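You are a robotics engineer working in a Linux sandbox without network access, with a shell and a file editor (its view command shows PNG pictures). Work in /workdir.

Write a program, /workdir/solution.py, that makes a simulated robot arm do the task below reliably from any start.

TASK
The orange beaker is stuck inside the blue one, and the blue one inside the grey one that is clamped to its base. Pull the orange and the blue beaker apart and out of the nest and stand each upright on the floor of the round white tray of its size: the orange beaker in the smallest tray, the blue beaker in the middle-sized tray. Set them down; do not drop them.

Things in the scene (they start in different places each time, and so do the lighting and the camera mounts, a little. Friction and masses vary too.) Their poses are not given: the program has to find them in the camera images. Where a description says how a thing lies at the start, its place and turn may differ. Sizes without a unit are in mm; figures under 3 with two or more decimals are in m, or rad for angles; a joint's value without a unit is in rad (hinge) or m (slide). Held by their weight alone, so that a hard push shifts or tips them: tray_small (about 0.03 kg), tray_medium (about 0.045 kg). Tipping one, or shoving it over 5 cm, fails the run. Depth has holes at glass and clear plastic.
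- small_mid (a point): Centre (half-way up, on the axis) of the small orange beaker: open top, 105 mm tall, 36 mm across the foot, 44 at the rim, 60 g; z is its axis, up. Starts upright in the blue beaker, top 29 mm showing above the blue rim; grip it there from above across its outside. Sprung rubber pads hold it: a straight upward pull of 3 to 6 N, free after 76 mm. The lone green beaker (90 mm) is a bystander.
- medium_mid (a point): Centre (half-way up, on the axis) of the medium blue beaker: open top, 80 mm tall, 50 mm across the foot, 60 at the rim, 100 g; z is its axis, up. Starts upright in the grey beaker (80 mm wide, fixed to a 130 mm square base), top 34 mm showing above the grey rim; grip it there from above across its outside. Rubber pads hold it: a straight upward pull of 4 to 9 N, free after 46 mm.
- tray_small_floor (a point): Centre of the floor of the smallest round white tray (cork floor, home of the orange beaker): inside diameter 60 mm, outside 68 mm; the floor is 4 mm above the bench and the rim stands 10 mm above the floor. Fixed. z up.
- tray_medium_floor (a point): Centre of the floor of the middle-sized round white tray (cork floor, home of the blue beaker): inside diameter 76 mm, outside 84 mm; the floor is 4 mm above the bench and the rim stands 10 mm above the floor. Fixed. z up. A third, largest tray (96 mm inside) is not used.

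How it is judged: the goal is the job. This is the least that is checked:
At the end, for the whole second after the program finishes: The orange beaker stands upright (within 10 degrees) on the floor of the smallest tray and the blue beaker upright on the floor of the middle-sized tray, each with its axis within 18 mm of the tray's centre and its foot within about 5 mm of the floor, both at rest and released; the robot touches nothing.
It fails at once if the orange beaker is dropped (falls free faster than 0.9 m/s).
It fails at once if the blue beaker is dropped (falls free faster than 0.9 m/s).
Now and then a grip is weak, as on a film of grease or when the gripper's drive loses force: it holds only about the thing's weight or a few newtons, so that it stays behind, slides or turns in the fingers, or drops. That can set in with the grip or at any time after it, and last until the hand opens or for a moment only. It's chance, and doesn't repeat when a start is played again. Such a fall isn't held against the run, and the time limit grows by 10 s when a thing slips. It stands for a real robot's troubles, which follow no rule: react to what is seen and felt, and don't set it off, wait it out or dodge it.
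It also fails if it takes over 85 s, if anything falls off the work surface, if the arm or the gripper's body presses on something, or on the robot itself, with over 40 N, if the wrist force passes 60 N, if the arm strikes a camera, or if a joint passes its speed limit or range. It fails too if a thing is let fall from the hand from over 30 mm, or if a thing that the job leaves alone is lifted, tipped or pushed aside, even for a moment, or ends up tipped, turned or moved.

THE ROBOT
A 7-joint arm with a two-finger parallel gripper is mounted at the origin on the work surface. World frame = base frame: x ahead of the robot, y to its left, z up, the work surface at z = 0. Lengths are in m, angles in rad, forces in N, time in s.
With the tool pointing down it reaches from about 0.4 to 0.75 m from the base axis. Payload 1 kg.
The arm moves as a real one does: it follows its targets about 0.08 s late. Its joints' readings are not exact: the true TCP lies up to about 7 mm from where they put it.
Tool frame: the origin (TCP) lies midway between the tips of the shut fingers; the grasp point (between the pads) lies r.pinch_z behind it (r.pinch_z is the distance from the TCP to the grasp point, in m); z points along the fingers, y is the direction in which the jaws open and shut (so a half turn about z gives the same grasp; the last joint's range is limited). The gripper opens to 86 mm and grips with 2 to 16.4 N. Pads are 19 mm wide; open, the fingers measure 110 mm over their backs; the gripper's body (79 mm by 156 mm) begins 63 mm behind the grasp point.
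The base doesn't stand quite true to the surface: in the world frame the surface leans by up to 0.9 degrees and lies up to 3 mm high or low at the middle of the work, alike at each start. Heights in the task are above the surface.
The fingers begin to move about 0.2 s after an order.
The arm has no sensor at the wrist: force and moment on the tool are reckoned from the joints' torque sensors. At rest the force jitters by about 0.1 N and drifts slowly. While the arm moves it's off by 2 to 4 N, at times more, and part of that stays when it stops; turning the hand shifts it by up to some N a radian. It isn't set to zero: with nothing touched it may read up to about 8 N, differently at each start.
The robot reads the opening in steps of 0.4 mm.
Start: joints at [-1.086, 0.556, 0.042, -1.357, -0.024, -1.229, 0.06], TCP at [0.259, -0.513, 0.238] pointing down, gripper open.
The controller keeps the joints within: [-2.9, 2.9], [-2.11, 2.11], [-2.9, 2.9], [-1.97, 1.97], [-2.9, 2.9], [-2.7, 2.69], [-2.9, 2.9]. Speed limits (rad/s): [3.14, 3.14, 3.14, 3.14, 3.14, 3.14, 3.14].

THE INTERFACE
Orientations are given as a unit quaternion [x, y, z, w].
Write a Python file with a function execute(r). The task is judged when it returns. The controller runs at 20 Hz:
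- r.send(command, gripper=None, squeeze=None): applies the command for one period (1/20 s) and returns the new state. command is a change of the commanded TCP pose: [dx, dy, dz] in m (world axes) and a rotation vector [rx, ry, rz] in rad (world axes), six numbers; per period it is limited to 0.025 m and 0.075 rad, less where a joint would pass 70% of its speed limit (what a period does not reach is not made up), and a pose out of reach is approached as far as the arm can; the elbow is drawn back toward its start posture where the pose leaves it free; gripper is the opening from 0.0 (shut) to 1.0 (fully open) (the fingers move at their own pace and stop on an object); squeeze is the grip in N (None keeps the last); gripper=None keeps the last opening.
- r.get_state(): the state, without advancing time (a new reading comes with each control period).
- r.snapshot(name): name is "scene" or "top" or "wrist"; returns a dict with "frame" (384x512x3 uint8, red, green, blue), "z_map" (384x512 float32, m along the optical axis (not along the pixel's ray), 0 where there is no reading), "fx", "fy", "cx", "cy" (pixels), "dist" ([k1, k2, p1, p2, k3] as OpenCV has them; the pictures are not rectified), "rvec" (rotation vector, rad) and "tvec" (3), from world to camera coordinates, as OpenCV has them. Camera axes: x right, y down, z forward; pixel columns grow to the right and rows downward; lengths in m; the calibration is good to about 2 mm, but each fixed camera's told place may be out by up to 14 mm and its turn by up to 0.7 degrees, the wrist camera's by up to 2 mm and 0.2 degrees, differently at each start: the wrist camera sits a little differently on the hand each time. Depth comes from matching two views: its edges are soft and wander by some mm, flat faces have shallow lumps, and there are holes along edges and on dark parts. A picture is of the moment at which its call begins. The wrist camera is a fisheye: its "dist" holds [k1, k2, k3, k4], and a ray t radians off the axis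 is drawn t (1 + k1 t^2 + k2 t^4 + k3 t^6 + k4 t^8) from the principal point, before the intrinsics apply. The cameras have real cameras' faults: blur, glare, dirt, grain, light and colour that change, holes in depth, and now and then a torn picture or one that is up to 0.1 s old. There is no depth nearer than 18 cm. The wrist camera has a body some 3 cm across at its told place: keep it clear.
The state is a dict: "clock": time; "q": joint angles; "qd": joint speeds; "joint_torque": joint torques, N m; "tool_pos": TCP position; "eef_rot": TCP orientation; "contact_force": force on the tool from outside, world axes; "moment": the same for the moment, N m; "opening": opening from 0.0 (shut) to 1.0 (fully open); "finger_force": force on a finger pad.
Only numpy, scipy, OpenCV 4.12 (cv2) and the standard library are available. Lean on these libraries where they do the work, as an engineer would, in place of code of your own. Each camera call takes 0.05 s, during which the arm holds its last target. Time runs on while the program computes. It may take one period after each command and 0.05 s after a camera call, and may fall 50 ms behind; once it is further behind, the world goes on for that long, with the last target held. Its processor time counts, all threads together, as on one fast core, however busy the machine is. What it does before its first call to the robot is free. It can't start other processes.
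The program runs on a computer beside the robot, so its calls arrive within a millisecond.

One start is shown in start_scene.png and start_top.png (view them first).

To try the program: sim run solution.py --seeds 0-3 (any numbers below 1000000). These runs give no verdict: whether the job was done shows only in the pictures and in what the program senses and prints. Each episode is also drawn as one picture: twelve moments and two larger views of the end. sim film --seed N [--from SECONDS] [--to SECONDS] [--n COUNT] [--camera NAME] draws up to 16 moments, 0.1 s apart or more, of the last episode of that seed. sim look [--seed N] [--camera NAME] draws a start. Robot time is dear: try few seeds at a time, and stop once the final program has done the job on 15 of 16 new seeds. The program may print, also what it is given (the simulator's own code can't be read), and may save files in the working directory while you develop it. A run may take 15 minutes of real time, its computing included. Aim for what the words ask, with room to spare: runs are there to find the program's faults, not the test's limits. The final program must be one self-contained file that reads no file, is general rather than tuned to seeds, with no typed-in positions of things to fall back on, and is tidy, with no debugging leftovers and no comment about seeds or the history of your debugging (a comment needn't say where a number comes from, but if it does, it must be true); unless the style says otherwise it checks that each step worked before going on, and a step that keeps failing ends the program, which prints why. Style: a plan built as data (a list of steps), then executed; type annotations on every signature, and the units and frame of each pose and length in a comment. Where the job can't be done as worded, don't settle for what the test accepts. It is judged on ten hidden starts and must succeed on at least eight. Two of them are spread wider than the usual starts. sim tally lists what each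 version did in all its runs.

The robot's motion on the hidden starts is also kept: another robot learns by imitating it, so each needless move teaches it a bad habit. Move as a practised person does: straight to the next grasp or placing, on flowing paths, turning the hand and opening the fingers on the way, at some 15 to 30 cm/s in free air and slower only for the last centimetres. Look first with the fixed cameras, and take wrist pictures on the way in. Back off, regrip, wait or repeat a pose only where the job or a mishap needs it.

View /workdir/start_scene.png

View /workdir/start_top.png

```bash
cd /workdir; ls -la; sim --help; nproc; python3 -V
```

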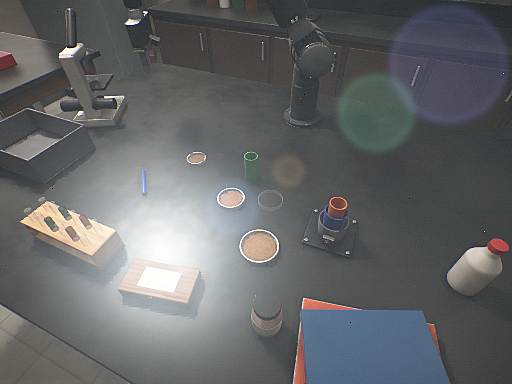

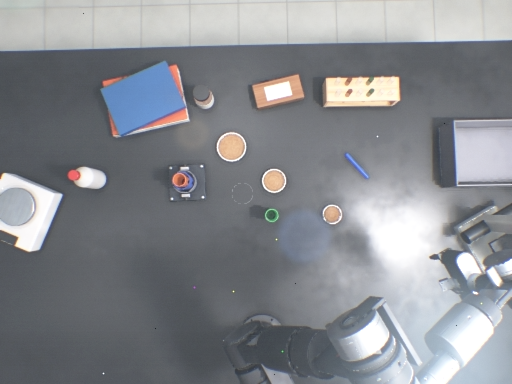

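```text
total 560
drwxr-xr-x  3 agent agent   4096 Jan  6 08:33 .
drwxr-xr-x 23 root  root    4096 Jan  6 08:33 ..
drwxr-xr-x  2 agent agent   4096 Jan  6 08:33 pics
-rw-r--r--  1 agent agent 326386 Jan  1  1970 start_scene.png
-rw-r--r--  1 agent agent 231780 Jan  1  1970 start_top.png
usage: sim [-h] {run,look,film,tally} ...

positional arguments:
  {run,look,film,tally}

options:
  -h, --help            show this help message and exit
4
Python 3.13.15
```

```bash
cd /workdir; for c in run look film tally; do sim $c --help; done; ls pics; python3 -c "import cv2, scipy, numpy; print(cv2.__version__, scipy.__version__, numpy.__version__)"; python3 -c "import matplotlib"; sim tally
```

```text
usage: sim run [-h] [--seeds SEEDS] [--film] program

positional arguments:
  program

options:
  -h, --help     show this help message and exit
  --seeds SEEDS
  --film
usage: sim look [-h] [--seed SEED] [--camera CAMERA]

options:
  -h, --help       show this help message and exit
  --seed SEED
  --camera CAMERA
usage: sim film [-h] [--seed SEED] [--from START] [--to STOP] [--n N]
                [--camera CAMERA]

options:
  -h, --help       show this help message and exit
  --seed SEED
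  --from START
  --to STOP
  --n N
  --camera CAMERA
usage: sim tally [-h] [program]

positional arguments:
  program

options:
  -h, --help  show this help message and exit
4.12.0 1.16.1 2.3.5
no runs yet
Traceback (most recent call last):
  File "<string>", line 1, in <module>
    import matplotlib
ModuleNotFoundError: No module named 'matplotlib'
```

```bash
cd /workdir; mkdir -p data; cat > grab.py <<'E'
import numpy as np, pickle, time, os
def execute(r):
    out={}
    out['state']=r.get_state()
    print(out['state'], r.pinch_z, [a for a in dir(r) if not a.startswith('_')])
    for c in ('top','scene','wrist'):
        out[c]=[r.snapshot(c) for _ in range(2)]
    n=len([f for f in os.listdir('/workdir/data') if f.startswith('g')])
    pickle.dump(out,open('/workdir/data/g%d_%d.pkl'%(n,os.getpid()),'wb'))
    for c in ('top','scene','wrist'):
        print(c,{k:v for k,v in out[c][0].items() if k not in('frame','z_map')})
E
sim run grab.py --seeds 0-5; ls data pics
```

```text
seed 0: ran (1.6 s)
  peaks (forces smoothed over 0.04 s; joint_speed as a share of its limit): {'wrist_N': 1.51, 'joint_speed': 0.01}
  printed:
    {'clock': 0.0, 'q': array([-1.0864663 ,  0.56686791,  0.04385786, -1.36638178, -0.02124926,
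           -1.22955802,  0.06033321]), 'qd': array([-0.00289442,  0.01303623,  0.00119647, -0.00962006,  0.00339029,
            0.00010258, -0.00031842]), 'joint_torque': array([ -1.05024209, -30.66526077,  -2.64012461,   9.69188875,
            -1.11431757,   0.08330915,   0.05528638]), 'tool_pos': array([ 0.25841628, -0.50849651,  0.22885593]), 'eef_rot': array([ 0.85189383, -0.52360926, -0.0082522 , -0.00649261]), 'contact_force': array([ 1.32515863,  1.04965681, -1.66266129]), 'moment': array([ 0.15850644, -0.15032083,  0.03034586]), 'finger_force': 0.0, 'opening': 1.0016366612111294} 0.0115 ['Unreachable', 'get_state', 'pinch_z', 'send', 'snapshot']
    top {'fx': 345.81600000000003, 'fy': 345.464, 'cx': 257.164, 'cy': 192.316, 'dist': array([-5.334e-02,  6.130e-02,  9.000e-05,  2.300e-04, -2.032e-02]), 'rvec': array([ 2.17738903, -2.20612975,  0.05956987]), 'tvec': array([0.01135283, 0.526066  , 1.18801324])}
    scene {'fx': 293.08000000000004, 'fy': 293.168, 'cx': 257.48400000000004, 'cy': 186.324, 'dist': array([-0.0326 ,  0.03686, -0.00016, -0.00024, -0.01284]), 'rvec': array([ 1.36308172,  2.16476172, -0.89135693]), 'tvec': array([ 0.19511831, -0.27014152,  1.23571459])}
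    wrist {'fx': 122.0, 'fy': 121.75999999999999, 'cx': 256.3, 'cy': 189.62, 'dist': array([ 0.1013, -0.0175,  0.    ,  0.    ]), 'rvec': array([-0.70758053,  2.96322158,  0.43083348]), 'tvec': array([-0.01253709,  0.51186947,  0.53895534])}
seed 1: ran (1.6 s)
  peaks (forces smoothed over 0.04 s; joint_speed as a share of its limit): {'wrist_N': 1.51, 'joint_speed': 0.01}
  printed:
    {'clock': 0.0, 'q': array([-1.08644511,  0.56688733,  0.0438283 , -1.36640287, -0.02124328,
           -1.22950196,  0.06029133]), 'qd': array([-0.00280684,  0.01325866,  0.00233916, -0.00910192,  0.00346548,
           -0.00035204, -0.00014682]), 'joint_torque': array([  0.6585347 , -30.09983201,  -1.33630425,   8.70565413,
            -0.43371004,  -0.25322783,  -0.03671281]), 'tool_pos': array([ 0.25841784, -0.50850087,  0.22883905]), 'eef_rot': array([ 0.85190339, -0.52359386, -0.00824767, -0.00648523]), 'contact_force': array([-0.25735471, -2.06822152, -0.45754335]), 'moment': array([-0.0112936 ,  0.00111707, -0.04781616]), 'finger_force': 0.0, 'opening': 1.0016366612111294} 0.0115 ['Unreachable', 'get_state', 'pinch_z', 'send', 'snapshot']
    top {'fx': 345.81600000000003, 'fy': 345.464, 'cx': 257.164, 'cy': 192.316, 'dist': array([-5.334e-02,  6.130e-02,  9.000e-05,  2.300e-04, -2.032e-02]), 'rvec': array([ 2.15988768, -2.20419281,  0.06149232]), 'tvec': array([0.0385171 , 0.5119181 , 1.19878321])}
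    scene {'fx': 293.08000000000004, 'fy': 293.168, 'cx': 257.48400000000004, 'cy': 186.324, 'dist': array([-0.0326 ,  0.03686, -0.00016, -0.00024, -0.01284]), 'rvec': array([ 1.40135002,  2.11503125, -0.89243297]), 'tvec': array([ 0.17008614, -0.29001711,  1.21175311])}
    wrist {'fx': 122.0, 'fy': 121.75999999999999, 'cx': 256.3, 'cy': 189.62, 'dist': array([ 0.1013, -0.0175,  0.    ,  0.    ]), 'rvec': array([-0.70758053,  2.96322158,  0.43083348]), 'tvec': array([-0.01253451,  0.51186916,  0.53895762])}
seed 2: ran (1.6 s)
  peaks (forces smoothed over 0.04 s; joint_speed as a share of its limit): {'wrist_N': 1.51, 'joint_speed': 0.01}
  printed:
    {'clock': 0.0, 'q': array([-1.08641658,  0.56688806,  0.04384193, -1.36638375, -0.02126633,
           -1.22948496,  0.06030545]), 'qd': array([-0.00192213,  0.01349763,  0.00205142, -0.0100567 ,  0.00339154,
           -0.00065765, -0.00033196]), 'joint_torque': array([-2.02531861e-02, -3.06171996e+01, -1.86792157e+00,  9.57020805e+00,
           -8.18272026e-01, -2.19632125e-02, -9.05298160e-03]), 'tool_pos': array([ 0.25844006, -0.50850677,  0.22884492]), 'eef_rot': array([ 0.85191232, -0.52357971, -0.0082355 , -0.00647022]), 'contact_force': array([-0.11246507,  0.08959727, -1.71095549]), 'moment': array([ 0.04544947, -0.11954858, -0.01339122]), 'finger_force': 0.0, 'opening': 1.0016366612111294} 0.0115 ['Unreachable', 'get_state', 'pinch_z', 'send', 'snapshot']
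    top {'fx': 345.81600000000003, 'fy': 345.464, 'cx': 257.164, 'cy': 192.316, 'dist': array([-5.334e-02,  6.130e-02,  9.000e-05,  2.300e-04, -2.032e-02]), 'rvec': array([ 2.2124711 , -2.18160861,  0.09324433]), 'tvec': array([-0.00129237,  0.53059777,  1.21291384])}
    scene {'fx': 293.08000000000004, 'fy': 293.168, 'cx': 257.48400000000004, 'cy': 186.324, 'dist': array([-0.0326 ,  0.03686, -0.00016, -0.00024, -0.01284]), 'rvec': array([ 1.36939813,  2.1641639 , -0.92807564]), 'tvec': array([ 0.21373993, -0.28661265,  1.23423184])}
    wrist {'fx': 122.0, 'fy': 121.75999999999999, 'cx': 256.3, 'cy': 189.62, 'dist': array([ 0.1013, -0.0175,  0.    ,  0.    ]), 'rvec': array([-0.70758053,  2.96322158,  0.43083348]), 'tvec': array([-0.01252931,  0.51186513,  0.53895821])}
seed 3: ran (1.6 s)
  peaks (forces smoothed over 0.04 s; joint_speed as a share of its limit): {'wrist_N': 1.51, 'joint_speed': 0.01}
  printed:
    {'clock': 0.0, 'q': array([-1.08643714,  0.56688425,  0.04382077, -1.36638616, -0.02121476,
           -1.22951313,  0.06031213]), 'qd': array([-0.00223477,  0.01361584,  0.0015743 , -0.00991725,  0.00310137,
           -0.00117109, -0.00041007]), 'joint_torque': array([-6.89529624e-01, -2.87571396e+01, -2.14565037e+00,  8.52951100e+00,
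           -7.45355813e-01, -1.32588408e-02,  5.94740437e-02]), 'tool_pos': array([ 0.25842697, -0.50849893,  0.2288455 ]), 'eef_rot': array([ 0.85189571, -0.5236064 , -0.00823874, -0.00649307]), 'contact_force': array([0.82001117, 0.70395998, 1.45800867]), 'moment': array([-0.01600813, -0.07273024,  0.03205428]), 'finger_force': 0.0, 'opening': 1.0016366612111294} 0.0115 ['Unreachable', 'get_state', 'pinch_z', 'send', 'snapshot']
    top {'fx': 345.81600000000003, 'fy': 345.464, 'cx': 257.164, 'cy': 192.316, 'dist': array([-5.334e-02,  6.130e-02,  9.000e-05,  2.300e-04, -2.032e-02]), 'rvec': array([ 2.2263905 , -2.17456985,  0.02522098]), 'tvec': array([0.01285598, 0.50172897, 1.2283719 ])}
    scene {'fx': 293.08000000000004, 'fy': 293.168, 'cx': 257.48400000000004, 'cy': 186.324, 'dist': array([-0.0326 ,  0.03686, -0.00016, -0.00024, -0.01284]), 'rvec': array([ 1.38251663,  2.15624007, -0.91632794]), 'tvec': array([ 0.21127087, -0.29030715,  1.23332291])}
    wrist {'fx': 122.0, 'fy': 121.75999999999999, 'cx': 256.3, 'cy': 189.62, 'dist': array([ 0.1013, -0.0175,  0.    ,  0.    ]), 'rvec': array([-0.70758053,  2.96322158,  0.43083348]), 'tvec': array([-0.01253471,  0.51186856,  0.5389567 ])}
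seed 4: ran (1.6 s)
  peaks (forces smoothed over 0.04 s; joint_speed as a share of its limit): {'wrist_N': 1.51, 'joint_speed': 0.01}
  printed:
    {'clock': 0.0, 'q': array([-1.08644011,  0.56688823,  0.04383595, -1.36636917, -0.02123886,
           -1.22951458,  0.06026615]), 'qd': array([-0.00246866,  0.01301831,  0.00141753, -0.0094788 ,  0.00333108,
           -0.00092664, -0.00041162]), 'joint_torque': array([  1.50145091, -29.9627853 ,  -0.35702432,   9.39434317,
             0.17238662,   0.18527592,   0.10859339]), 'tool_pos': array([ 0.25843027, -0.50850701,  0.2288489 ]), 'eef_rot': array([ 0.85191249, -0.52357925, -0.00823675, -0.00648404]), 'contact_force': array([-2.84290656, -0.88115522, -0.49011697]), 'moment': array([-0.13315976,  0.39622133,  0.13921347]), 'finger_force': 0.0, 'opening': 1.0016366612111294} 0.0115 ['Unreachable', 'get_state', 'pinch_z', 'send', 'snapshot']
    top {'fx': 345.81600000000003, 'fy': 345.464, 'cx': 257.164, 'cy': 192.316, 'dist': array([-5.334e-02,  6.130e-02,  9.000e-05,  2.300e-04, -2.032e-02]), 'rvec': array([ 2.18200141, -2.16904749,  0.05419825]), 'tvec': array([0.0239496 , 0.51935199, 1.19664821])}
    scene {'fx': 293.08000000000004, 'fy': 293.168, 'cx': 257.48400000000004, 'cy': 186.324, 'dist': array([-0.0326 ,  0.03686, -0.00016, -0.00024, -0.01284]), 'rvec': array([ 1.38168902,  2.11590942, -0.93590747]), 'tvec': array([ 0.16671379, -0.25214918,  1.25410904])}
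    wrist {'fx': 122.0, 'fy': 121.75999999999999, 'cx': 256.3, 'cy': 189.62, 'dist': array([ 0.1013, -0.0175,  0.    ,  0.    ]), 'rvec': array([-0.70758053,  2.96322158,  0.43083348]), 'tvec': array([-0.01253518,  0.51187017,  0.53895813])}
seed 5: ran (1.6 s)
  peaks (forces smoothed over 0.04 s; joint_speed as a share of its limit): {'wrist_N': 1.51, 'joint_speed': 0.01}
  printed:
    {'clock': 0.0, 'q': array([-1.08643554,  0.56686576,  0.04383044, -1.36641848, -0.02123483,
           -1.2295412 ,  0.06025973]), 'qd': array([-0.00258926,  0.01275337,  0.00187463, -0.0096294 ,  0.00336537,
           -0.00156206, -0.00075888]), 'joint_torque': array([ 4.32688922e-01, -2.97417288e+01, -1.27773592e+00,  8.67113661e+00,
           -2.28036741e-01, -3.66569661e-01, -1.03631614e-02]), 'tool_pos': array([ 0.25841697, -0.50848132,  0.2288461 ]), 'eef_rot': array([ 0.85191384, -0.52357651, -0.00826033, -0.00649678]), 'contact_force': array([-0.3826656 , -1.00797832, -0.42230538]), 'moment': array([-0.38627443,  0.16051611, -0.0213981 ]), 'finger_force': 0.0, 'opening': 1.0016366612111294} 0.0115 ['Unreachable', 'get_state', 'pinch_z', 'send', 'snapshot']
    top {'fx': 345.81600000000003, 'fy': 345.464, 'cx': 257.164, 'cy': 192.316, 'dist': array([-5.334e-02,  6.130e-02,  9.000e-05,  2.300e-04, -2.032e-02]), 'rvec': array([ 2.17794464, -2.22449178,  0.07444184]), 'tvec': array([0.0179915 , 0.50900188, 1.19546027])}
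    scene {'fx': 293.08000000000004, 'fy': 293.168, 'cx': 257.48400000000004, 'cy': 186.324, 'dist': array([-0.0326 ,  0.03686, -0.00016, -0.00024, -0.01284]), 'rvec': array([ 1.33693635,  2.17275795, -0.90969626]), 'tvec': array([ 0.22676336, -0.26790281,  1.22853898])}
    wrist {'fx': 122.0, 'fy': 121.75999999999999, 'cx': 256.3, 'cy': 189.62, 'dist': array([ 0.1013, -0.0175,  0.    ,  0.    ]), 'rvec': array([-0.70758053,  2.96322158,  0.43083348]), 'tvec': array([-0.01253088,  0.51186532,  0.53895681])}
6 run
data:
g0_890.pkl
g1_892.pkl
g2_893.pkl
g3_891.pkl
g4_2227.pkl
g5_2230.pkl

pics:
```

```bash
cd /workdir; cat > view1.py <<'E'
import pickle,glob,cv2,numpy as np
fs=sorted(glob.glob('data/g*.pkl'))
D=[pickle.load(open(f,'rb')) for f in fs]
for c in('top','scene'):
    ims=[d[c][0]['frame'][...,::-1] for d in D]
    cv2.imwrite(f'v_{c}.png',np.vstack([np.hstack(ims[:3]),np.hstack(ims[3:6])]))
d=D[0]
def dz(z,a,b): 
    im=cv2.applyColorMap(np.clip((z-a)/(b-a)*255,0,255).astype(np.uint8),cv2.COLORMAP_JET); im[z==0]=0; return im
cv2.imwrite('v_d.png',np.vstack([np.hstack([dz(d['top'][0]['z_map'],1.0,1.3),dz(d['scene'][0]['z_map'],0.5,1.5)]),np.hstack([d['wrist'][0]['frame'][...,::-1],dz(d['wrist'][0]['z_map'],0.1,0.6)])]))
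from scipy.spatial.transform import Rotation as R
for c in('top','scene','wrist'):
    s=d[c][0]; Rc=R.from_rotvec(s['rvec']).as_matrix(); p=-Rc.T@s['tvec']; print(c,p,Rc)
st=d['state'];Rt=R.from_quat(st['eef_rot']).as_matrix()
print(Rt, Rt.T@(p-st['tool_pos']), Rt.T@Rc.T)
E
python3 view1.py
```

View /workdir/v_top.png

View /workdir/v_scene.png

View /workdir/v_d.png

```text
top [0.45834546 0.00242087 1.21579742] [[-0.01304397 -0.99991197 -0.0024293 ]
 [-0.99832385  0.01316018 -0.05635861]
 [ 0.05638562  0.00169009 -0.99840763]]
scene [1.05715251 0.2664879  0.670411  ] [[-0.42485101  0.9050611   0.0191318 ]
 [ 0.62918342  0.31041238 -0.71258148]
 [-0.65086853 -0.29070355 -0.70132846]]
wrist [ 0.27893181 -0.5805829   0.37116159] [[-0.89224336 -0.45155033 -0.00202136]
 [-0.43343025  0.85516619  0.28430443]
 [-0.12664916  0.25454486 -0.95873193]]
[[ 0.45153049 -0.89222615 -0.00726082]
 [-0.89201183 -0.45158238  0.01970389]
 [-0.02085918 -0.00242017 -0.99977949]] [ 0.07059693  0.01390404 -0.14384363] [[-4.46795039e-05 -9.64455690e-01 -2.64244623e-01]
 [ 9.99999920e-01 -1.48252748e-04  3.72017812e-04]
 [-3.97969687e-04 -2.64244585e-01  9.64455619e-01]]
```

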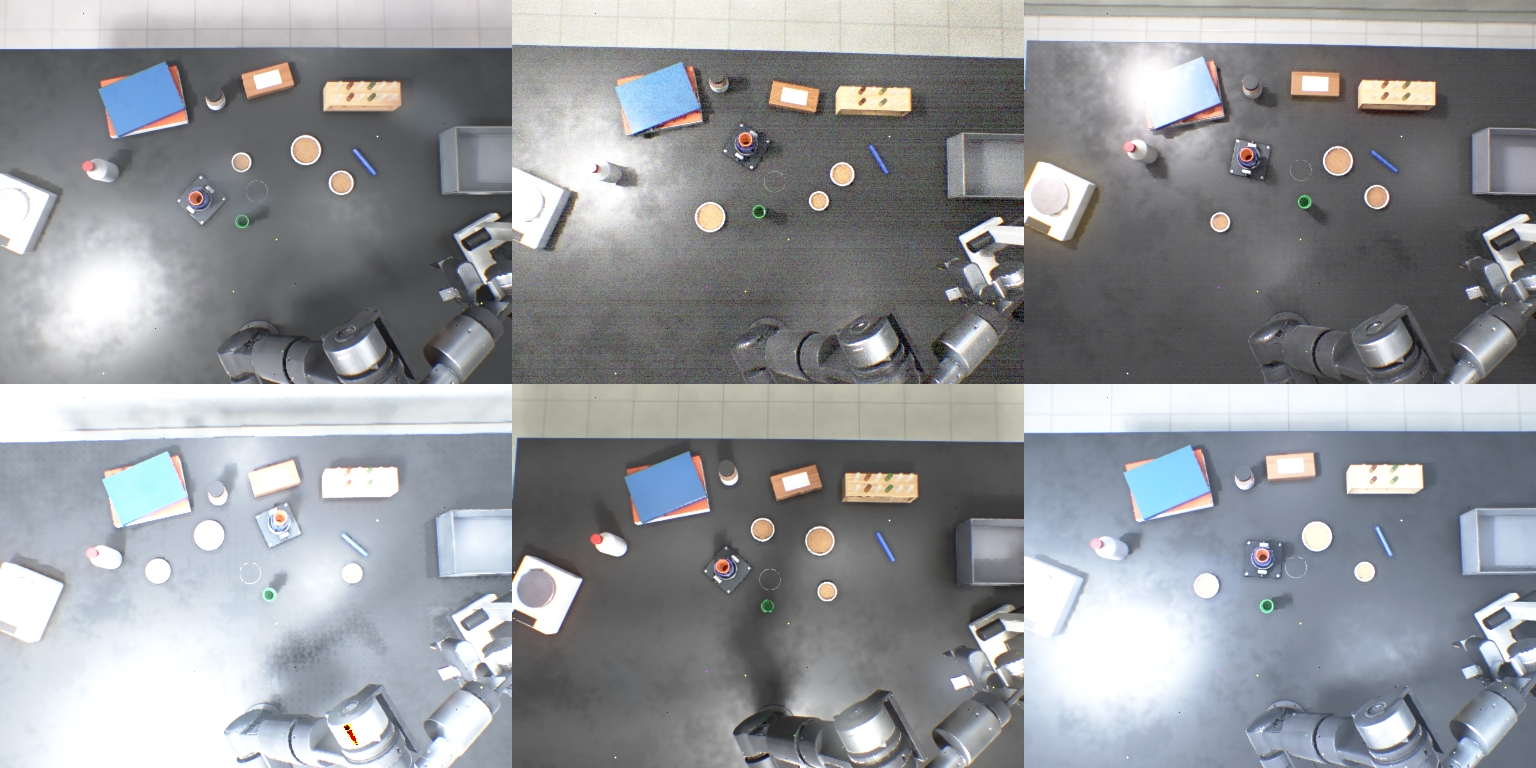

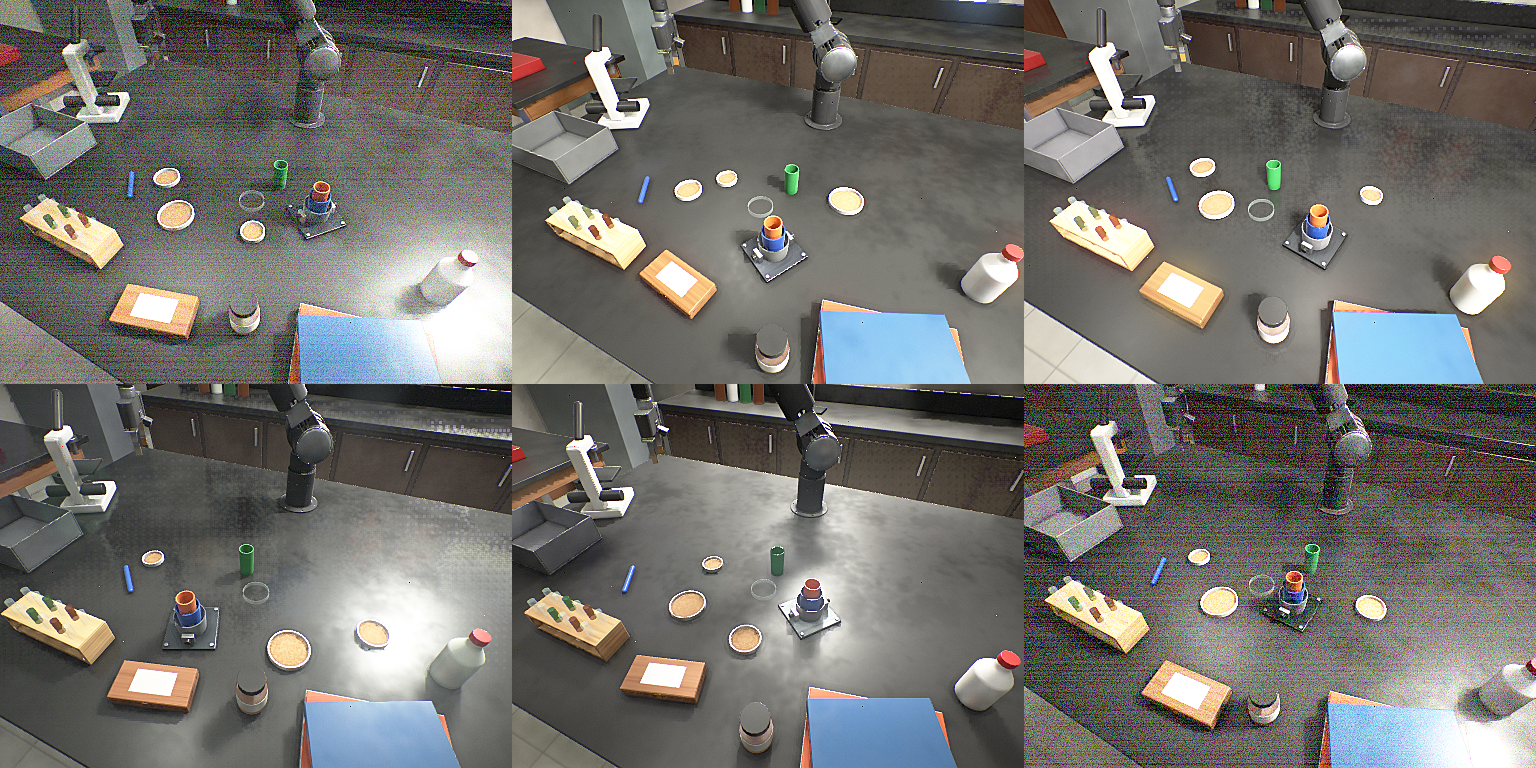

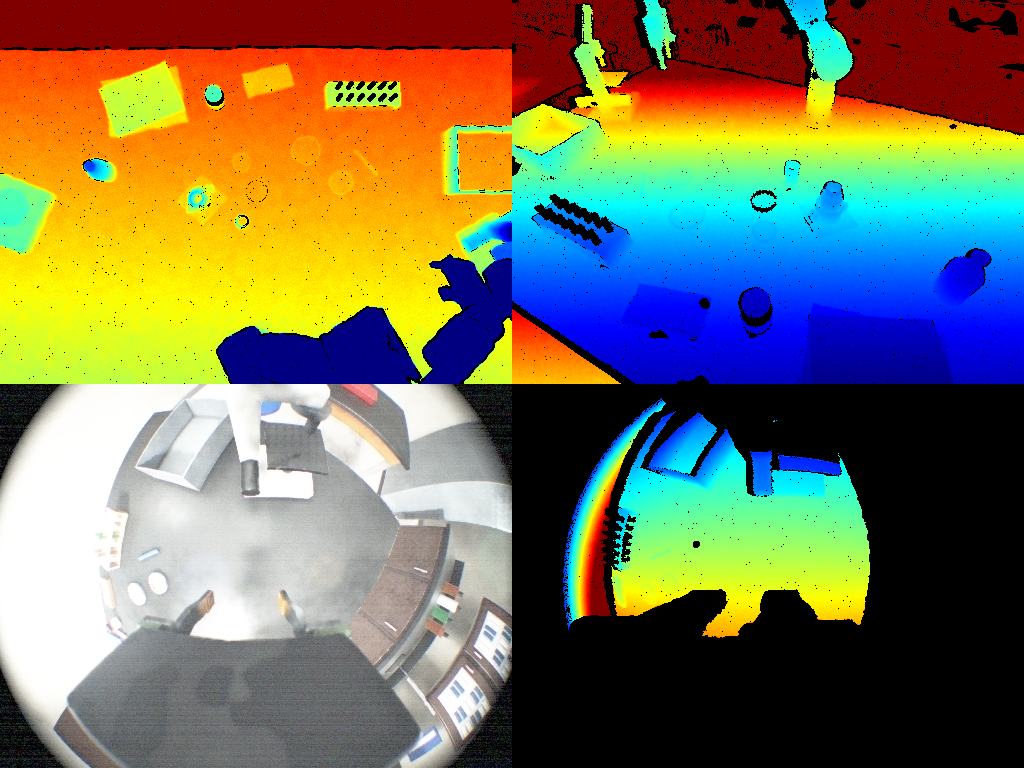

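```bash
cd /workdir; cat > view2.py <<'E'
import pickle,glob,cv2,numpy as np
from scipy.spatial.transform import Rotation as R
fs=sorted(glob.glob('data/g*.pkl'))
D=[pickle.load(open(f,'rb')) for f in fs]
def cloud(s):
    v,u=np.mgrid[:384,:512]
    K=np.array([[s['fx'],0,s['cx']],[0,s['fy'],s['cy']],[0,0,1]])
    n=cv2.undistortPoints(np.stack([u,v],-1).reshape(-1,1,2).astype(np.float32),K,s['dist']).reshape(384,512,2)
    P=np.dstack([n,np.ones((384,512))])*s['z_map'][...,None]
    Rc=R.from_rotvec(s['rvec']).as_matrix()
    return (P-s['tvec'])@Rc
rows=[]
for d in D:
    row=[]
    for c in('top','scene'):
        s=d[c][0];P=cloud(s);ok=s['z_map']>0
        m=ok&(P[...,0]>0.3)&(P[...,0]<0.8)&(abs(P[...,1])<0.4)&(abs(P[...,2])<0.03)
        for i in range(4):
            A=np.c_[P[m][:,:2]-[.55,0],np.ones(m.sum())];co=np.linalg.lstsq(A,P[m][:,2],rcond=None)[0]
            h=P[...,2]-((P[...,0]-.55)*co[0]+P[...,1]*co[1]+co[2]); sd=h[m].std(); m&=abs(h)<2.5*sd
        print(c,co.round(4),sd.round(4))
        im=cv2.applyColorMap(np.clip((h+0.005)/0.03*255,0,255).astype(np.uint8),cv2.COLORMAP_JET);im[~ok]=0
        sl=np.s_[100:250,130:390] if c=='top' else np.s_[140:290,130:390]
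        row.append(cv2.resize(im[sl],None,fx=2,fy=2,interpolation=0))
        if c=='top': row.append(cv2.resize(s['frame'][...,::-1][sl],None,fx=2,fy=2,interpolation=0))
        hm=ok&(P[...,0]>0.35)&(P[...,0]<0.72)&(abs(P[...,1])<0.3)
        print(np.sort(h[hm])[[-1,-10,-30]])
    rows.append(np.hstack(row))
cv2.imwrite('v.png',np.vstack(rows[:4]))
s=D[1]['scene'][0]['frame'][200:290,215:305,::-1];t=D[2]['scene'][0]['frame'][190:280,245:335,::-1];u=D[3]['scene'][0]['frame'][190:280,145:235,::-1]
cv2.imwrite('v2.png',cv2.resize(np.hstack([s,t,u]),None,fx=6,fy=6,interpolation=cv2.INTER_CUBIC))
E
python3 view2.py
```

View /workdir/v.png

View /workdir/v2.png

```text
top [-0.007   0.006   0.0046] 0.0026
[0.11593363 0.1111035  0.10594371]
scene [-0.0121  0.0123  0.012 ] 0.002
[0.12506578 0.12118788 0.11896683]
top [0.0011 0.0068 0.0133] 0.0027
[0.11503313 0.11170252 0.10510434]
scene [-0.0056  0.0154 -0.0106] 0.0021
[0.12606281 0.12118095 0.12004316]
top [-0.0073 -0.0045  0.0079] 0.0027
[0.1177002  0.11210048 0.10415015]
scene [-0.0025  0.0002 -0.0024] 0.002
[0.12631825 0.12230436 0.11988675]
top [-0.007   0.015  -0.0015] 0.0027
[0.11443733 0.10976532 0.10525398]
scene [-0.002   0.0106 -0.0063] 0.0021
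[0.12212972 0.12006814 0.1171218 ]
top [-0.0084  0.0053 -0.011 ] 0.0028
[0.11737217 0.11245943 0.10554651]
scene [-0.0105  0.0046  0.0093] 0.002
[0.12470919 0.12056059 0.11868263]
top [-0.0051  0.0041 -0.0053] 0.0027
[0.1142656  0.10999713 0.1015606 ]
scene [-0.0102 -0.001   0.0072] 0.002
[0.12275943 0.12052394 0.11883784]
```

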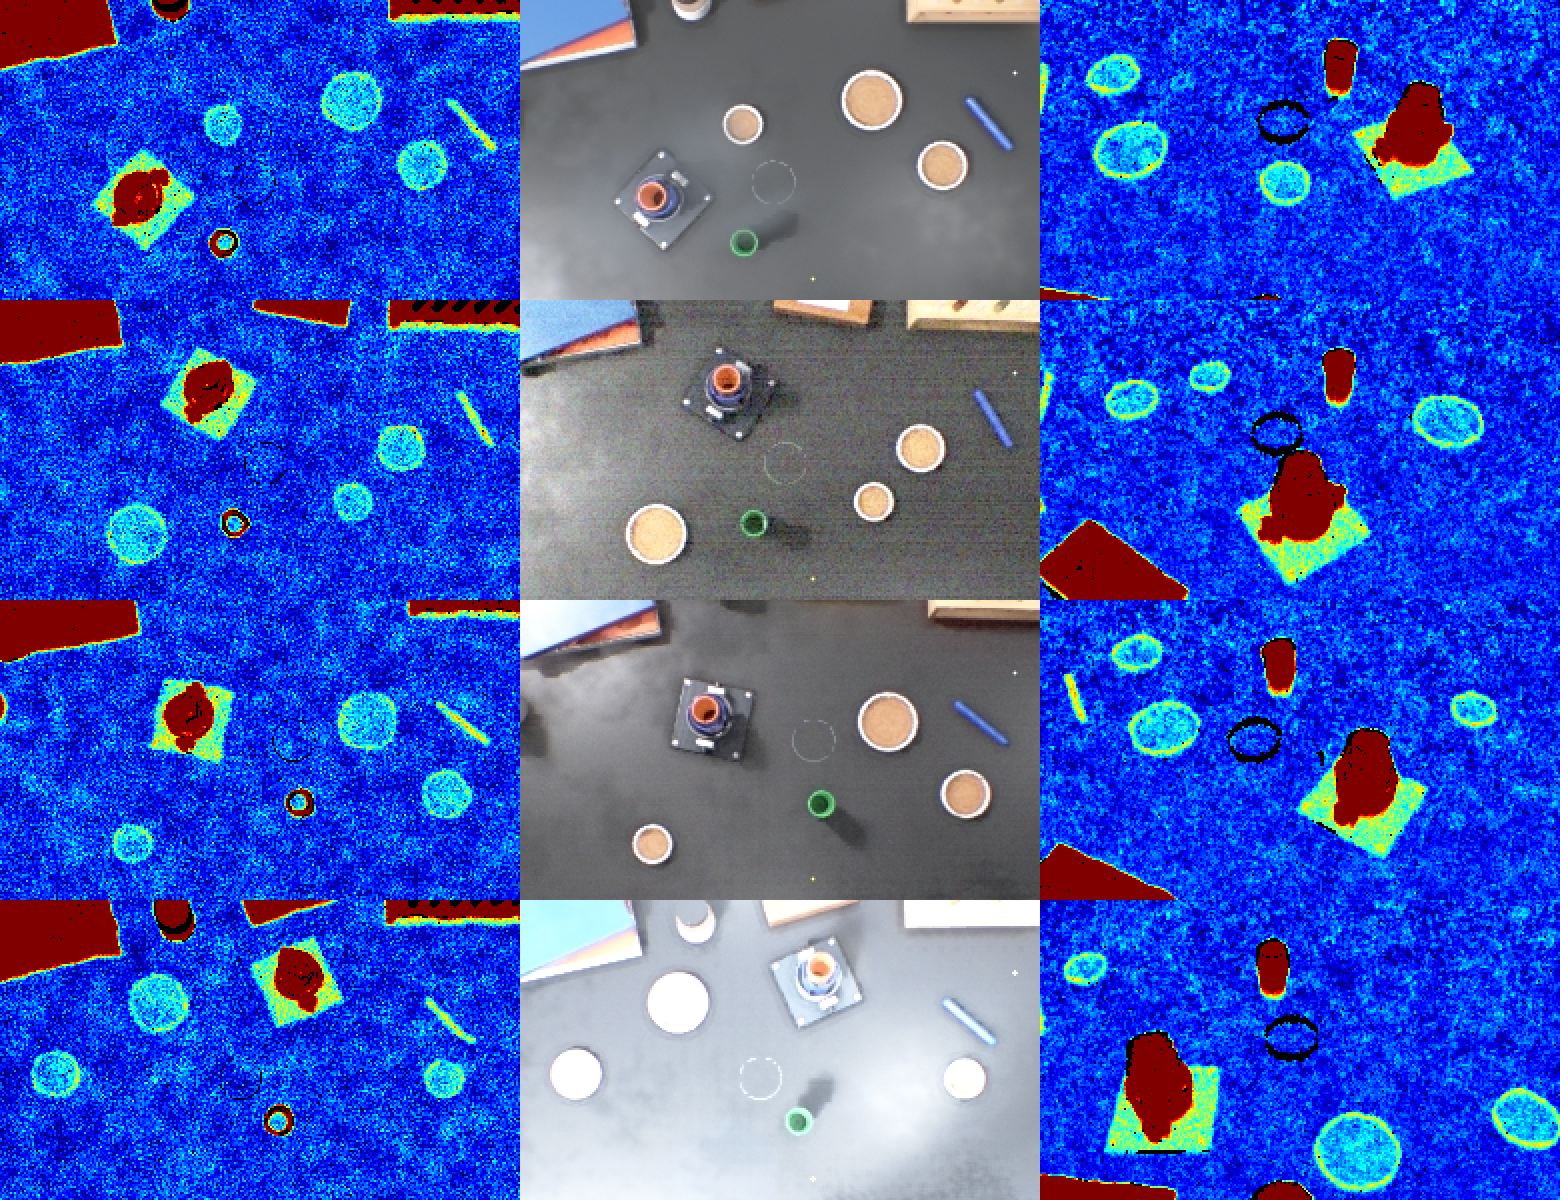

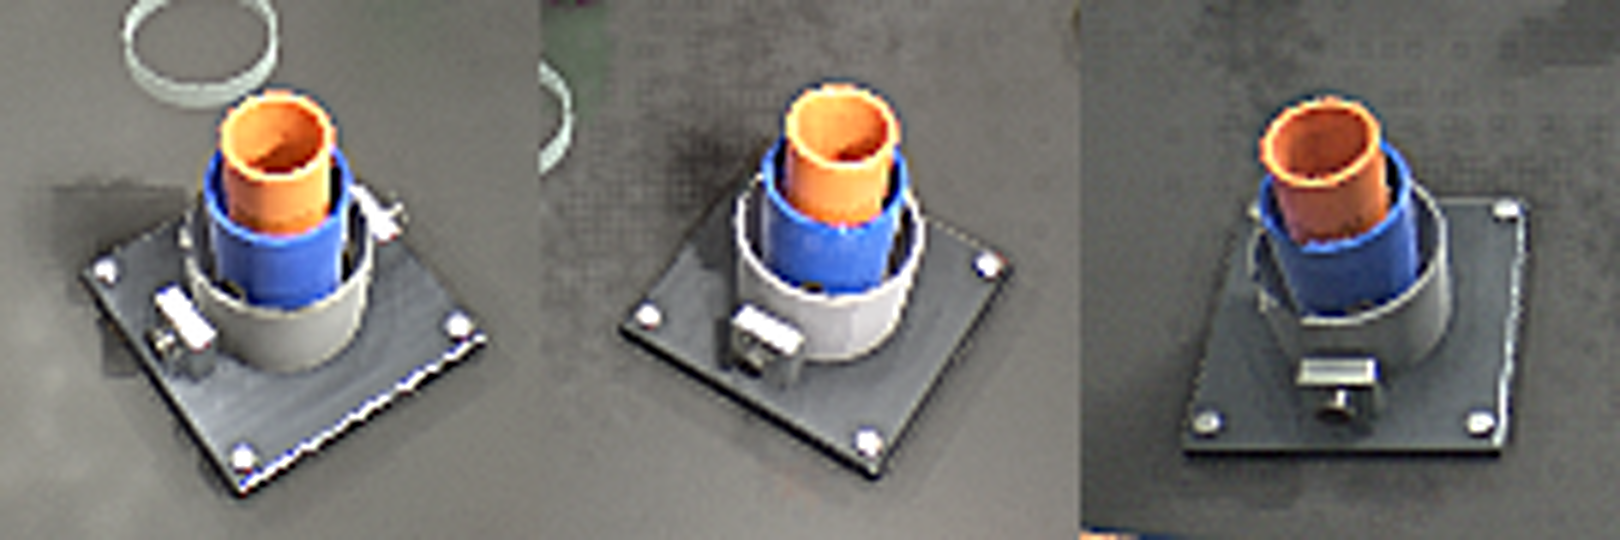

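```bash
cd /workdir; cat > coarse.py <<'E'
import cv2, numpy as np, time
from scipy.spatial.transform import Rotation as R
CELL=0.003
X0,X1,Y0,Y1=0.24,0.87,-0.48,0.48
class View:
    rays={}
    def __init__(s,name,d):
        s.name=name; s.rgb=d['frame']; s.z=d['z_map']; s.K=np.array([[d['fx'],0,d['cx']],[0,d['fy'],d['cy']],[0,0,1.]]); s.dist=np.asarray(d['dist'],float)
        s.R=R.from_rotvec(d['rvec']).as_matrix(); s.t=np.asarray(d['tvec'],float); s.pos=-s.R.T@s.t
        if name not in View.rays:
            if name=='wrist':
                v,u=np.mgrid[:384,:512]; x=(u-d['cx'])/d['fx']; y=(v-d['cy'])/d['fy']; rd=np.hypot(x,y)+1e-9
                t=np.linspace(0,1.45,300); k=s.dist; th=np.interp(rd,t*(1+k[0]*t**2+k[1]*t**4+k[2]*t**6+k[3]*t**8),t)
                n=np.dstack([x,y])*(np.tan(th)/rd)[...,None]
            else:
                n=np.dstack(cv2.initInverseRectificationMap(s.K,s.dist,None,np.eye(3),(512,384),cv2.CV_32FC1))
            View.rays[name]=np.dstack([n,np.ones((384,512))]).astype(np.float32)
    def cloud(s):
        P=cv2.transform(View.rays[s.name]*s.z[...,None],np.c_[s.R.T,s.pos]); P[s.z<=0]=np.nan; return P
    def project(s,P):
        C=P@s.R.T+s.t; k=s.dist
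        if s.name=='wrist':
            rr=np.hypot(C[...,0],C[...,1])+1e-9; t=np.arctan2(rr,C[...,2]); t2=t*t
            n=C[...,:2]*(t*(1+t2*(k[0]+t2*(k[1]+t2*(k[2]+t2*k[3]))))/rr)[...,None]
        else:
            x=C[...,0]/C[...,2];y=C[...,1]/C[...,2];r2=x*x+y*y;f=1+r2*(k[0]+r2*(k[1]+r2*k[4]))
            n=np.stack([x*f+2*k[2]*x*y+k[3]*(r2+2*x*x),y*f+k[2]*(r2+2*y*y)+2*k[3]*x*y],-1)
        return n*[s.K[0,0],s.K[1,1]]+s.K[:2,2]
def plane(P):
    Q=P[::4,::4].reshape(-1,3); Q=Q[(Q[:,0]>0.3)&(Q[:,0]<0.78)&(abs(Q[:,1])<0.4)&(abs(Q[:,2])<0.04)]
    A=np.c_[Q[:,:2],np.ones(len(Q))]; m=np.ones(len(Q),bool)
    for i in range(5):
        co=np.linalg.lstsq(A[m],Q[m,2],rcond=None)[0]; e=Q[:,2]-A@co; m=abs(e)<max(2.2*e[m].std(),.002)
    return co
def grid(P,co):
    Q=P.reshape(-1,3); Q=Q[(Q[:,0]>X0)&(Q[:,0]<X1)&(Q[:,1]>Y0)&(Q[:,1]<Y1)]
    return np.c_[Q[:,:2],Q[:,2]-Q[:,:2]@co[:2]-co[2]]
def hmap(v,P,co,h):
    gx,gy=np.meshgrid(np.arange(X0,X1,CELL),np.arange(Y0,Y1,CELL),indexing='ij')
    uv=v.project(np.dstack([gx,gy,gx*co[0]+gy*co[1]+co[2]+h])).astype(np.float32)
    H=(P[...,2]-P[...,0]*co[0]-P[...,1]*co[1]-co[2]).astype(np.float32)
    return cv2.remap(H,uv,None,cv2.INTER_NEAREST,borderValue=np.nan)
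def match(H,prof,rad,cap):
    n=int(rad/CELL); g=np.arange(-n,n+1)*CELL; r=np.hypot(*np.meshgrid(g,g))
    T=np.interp(r,*prof).astype(np.float32); W=(r<=rad).astype(np.float32)
    ok=np.isfinite(H).astype(np.float32); Hc=np.clip(np.nan_to_num(H),-0.01,cap)
    f=lambda a,k: cv2.filter2D(a,-1,k,borderType=cv2.BORDER_CONSTANT)
    hh=f(Hc*Hc,W); ht=f(Hc,T*W); tt=f(ok,T*T*W); n=f(ok,W); sh=f(Hc,W); st=f(ok,T*W)
    n=np.maximum(n,1)
    cov=ht-sh*st/n; vh=hh-sh*sh/n; vt=tt-st*st/n
    s=2*cov/(vh+vt+1e-9); s[n<0.6*W.sum()]=0
    return s
def peaks(s,k=3):
    s=s.copy();o=[]
    for i in range(k):
        _,m,_,(j,ii)=cv2.minMaxLoc(s); o.append((round(m,2),round(X0+ii*CELL,3),round(Y0+j*CELL,3))); cv2.circle(s,(j,ii),15,-1,-1)
    return o
if __name__=='__main__':
    import pickle,glob
    for f in sorted(glob.glob('data/g*.pkl')):
        d=pickle.load(open(f,'rb')); print(f)
        for c in('top','scene'):
            t=time.process_time()
            v=View(c,d[c][0]);P=v.cloud();co=plane(P);H=cv2.GaussianBlur(hmap(v,P,co,0.007),(1,1),0)
            for ri in(.03,.038,.048):
                print(' ',c,ri,peaks(match(H,([0,ri-.005,ri+.002,ri+.008],[.004,.004,.010,0]),ri+.018,.03)))
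            if c=='top':
                H=hmap(v,P,co,.08)
                print('  nest',peaks(match(H,([0,.01,.02,.03,.04,.05,.065,.08],[.04,.05,.10,.08,.05,.015,.01,0]),.085,.2)))
            print('  ',time.process_time()-t)
E
python3 coarse.py
```

```text
data/g0_890.pkl
  top 0.03 [(0.65, 0.636, 0.06), (0.36, 0.564, -0.3), (0.36, 0.51, 0.213)]
  top 0.038 [(0.66, 0.558, -0.288), (0.39, 0.51, 0.207), (0.35, 0.636, 0.051)]
  top 0.048 [(0.64, 0.675, -0.168), (0.32, 0.567, -0.282), (0.29, 0.828, 0.318)]
  nest [(0.9, 0.507, 0.201), (0.81, 0.846, 0.144), (0.69, 0.843, -0.27)]
   0.20390232299999989
  scene 0.03 [(0.77, 0.615, 0.057), (0.4, 0.528, -0.3), (0.37, 0.471, 0.195)]
  scene 0.038 [(0.68, 0.54, -0.294), (0.42, 0.612, 0.063), (0.36, 0.255, -0.054)]
  scene 0.048 [(0.71, 0.657, -0.171), (0.4, 0.534, -0.285), (0.37, 0.84, -0.306)]
   0.14031259799999996
data/g1_892.pkl
  top 0.03 [(0.68, 0.504, -0.168), (0.38, 0.711, 0.084), (0.33, 0.612, -0.258)]
  top 0.038 [(0.66, 0.603, -0.255), (0.39, 0.705, 0.093), (0.34, 0.513, -0.174)]
  top 0.048 [(0.63, 0.441, 0.213), (0.31, 0.6, -0.243), (0.29, 0.828, 0.315)]
  nest [(0.89, 0.696, 0.09), (0.68, 0.843, -0.264), (0.55, 0.846, -0.108)]
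   0.147652656
  scene 0.03 [(0.72, 0.483, -0.165), (0.39, 0.252, 0.18), (0.37, 0.573, -0.264)]
  scene 0.038 [(0.68, 0.582, -0.252), (0.42, 0.489, -0.171), (0.38, 0.837, -0.285)]
  scene 0.048 [(0.66, 0.42, 0.219), (0.39, 0.84, -0.297), (0.39, 0.573, -0.246)]
   0.09661694700000001
data/g2_893.pkl
  top 0.03 [(0.66, 0.393, 0.24), (0.37, 0.63, 0.144), (0.35, 0.606, -0.156)]
  top 0.038 [(0.67, 0.492, -0.315), (0.4, 0.624, 0.144), (0.34, 0.402, 0.243)]
  top 0.048 [(0.6, 0.621, -0.174), (0.31, 0.504, -0.312), (0.3, 0.816, 0.309)]
  nest [(0.91, 0.618, 0.141), (0.71, 0.84, -0.279), (0.67, 0.846, 0.135)]
   0.1443979310000001
  scene 0.03 [(0.73, 0.39, 0.249), (0.39, 0.597, -0.174), (0.37, 0.84, -0.282)]
  scene 0.038 [(0.61, 0.492, -0.306), (0.44, 0.39, 0.258), (0.38, 0.633, -0.156)]
  scene 0.048 [(0.7, 0.618, -0.165), (0.37, 0.498, -0.312), (0.32, 0.843, -0.297)]
   0.09766741800000012
data/g3_891.pkl
  top 0.03 [(0.69, 0.519, -0.309), (0.39, 0.54, 0.372), (0.37, 0.72, -0.051)]
  top 0.038 [(0.64, 0.54, 0.384), (0.41, 0.711, -0.054), (0.4, 0.528, -0.309)]
  top 0.048 [(0.64, 0.666, 0.198), (0.31, 0.777, 0.465), (0.3, 0.531, 0.378)]
  nest [(0.89, 0.699, -0.051), (0.82, 0.804, 0.162), (0.67, 0.834, -0.249)]
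   0.13988158100000025
  scene 0.03 [(0.68, 0.531, -0.333), (0.38, 0.54, 0.363), (0.36, 0.843, -0.285)]
  scene 0.038 [(0.76, 0.555, 0.363), (0.47, 0.528, -0.324), (0.36, 0.666, 0.177)]
  scene 0.048 [(0.79, 0.681, 0.18), (0.35, 0.549, 0.354), (0.31, 0.843, -0.3)]
   0.1002274449999998
data/g4_2227.pkl
  top 0.03 [(0.67, 0.471, -0.177), (0.37, 0.552, 0.192), (0.35, 0.846, -0.282)]
  top 0.038 [(0.65, 0.693, 0.054), (0.4, 0.549, 0.186), (0.32, 0.462, -0.174)]
  top 0.048 [(0.59, 0.654, -0.153), (0.32, 0.687, 0.045), (0.29, 0.813, 0.315)]
  nest [(0.9, 0.546, 0.18), (0.69, 0.831, -0.27), (0.54, 0.831, -0.027)]
   0.1471810330000003
  scene 0.03 [(0.72, 0.468, -0.186), (0.39, 0.681, 0.045), (0.38, 0.528, 0.171)]
  scene 0.038 [(0.74, 0.693, 0.051), (0.43, 0.474, -0.189), (0.38, 0.837, -0.294)]
  scene 0.048 [(0.69, 0.654, -0.156), (0.38, 0.699, 0.042), (0.37, 0.843, -0.303)]
   0.09802661600000029
data/g5_2230.pkl
  top 0.03 [(0.69, 0.522, -0.288), (0.35, 0.585, 0.075), (0.34, 0.852, -0.279)]
  top 0.038 [(0.66, 0.483, 0.273), (0.39, 0.579, 0.072), (0.35, 0.516, -0.297)]
  top 0.048 [(0.64, 0.651, -0.12), (0.33, 0.486, 0.282), (0.29, 0.819, 0.309)]
  nest [(0.9, 0.576, 0.069), (0.76, 0.846, 0.129), (0.71, 0.837, -0.27)]
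   0.14435548199999992
  scene 0.03 [(0.59, 0.531, -0.297), (0.39, 0.468, 0.264), (0.38, 0.669, -0.105)]
  scene 0.038 [(0.74, 0.483, 0.264), (0.41, 0.537, -0.3), (0.38, 0.669, -0.117)]
  scene 0.048 [(0.74, 0.657, -0.126), (0.37, 0.489, 0.273), (0.29, 0.843, -0.303)]
   0.0964648760000002
```

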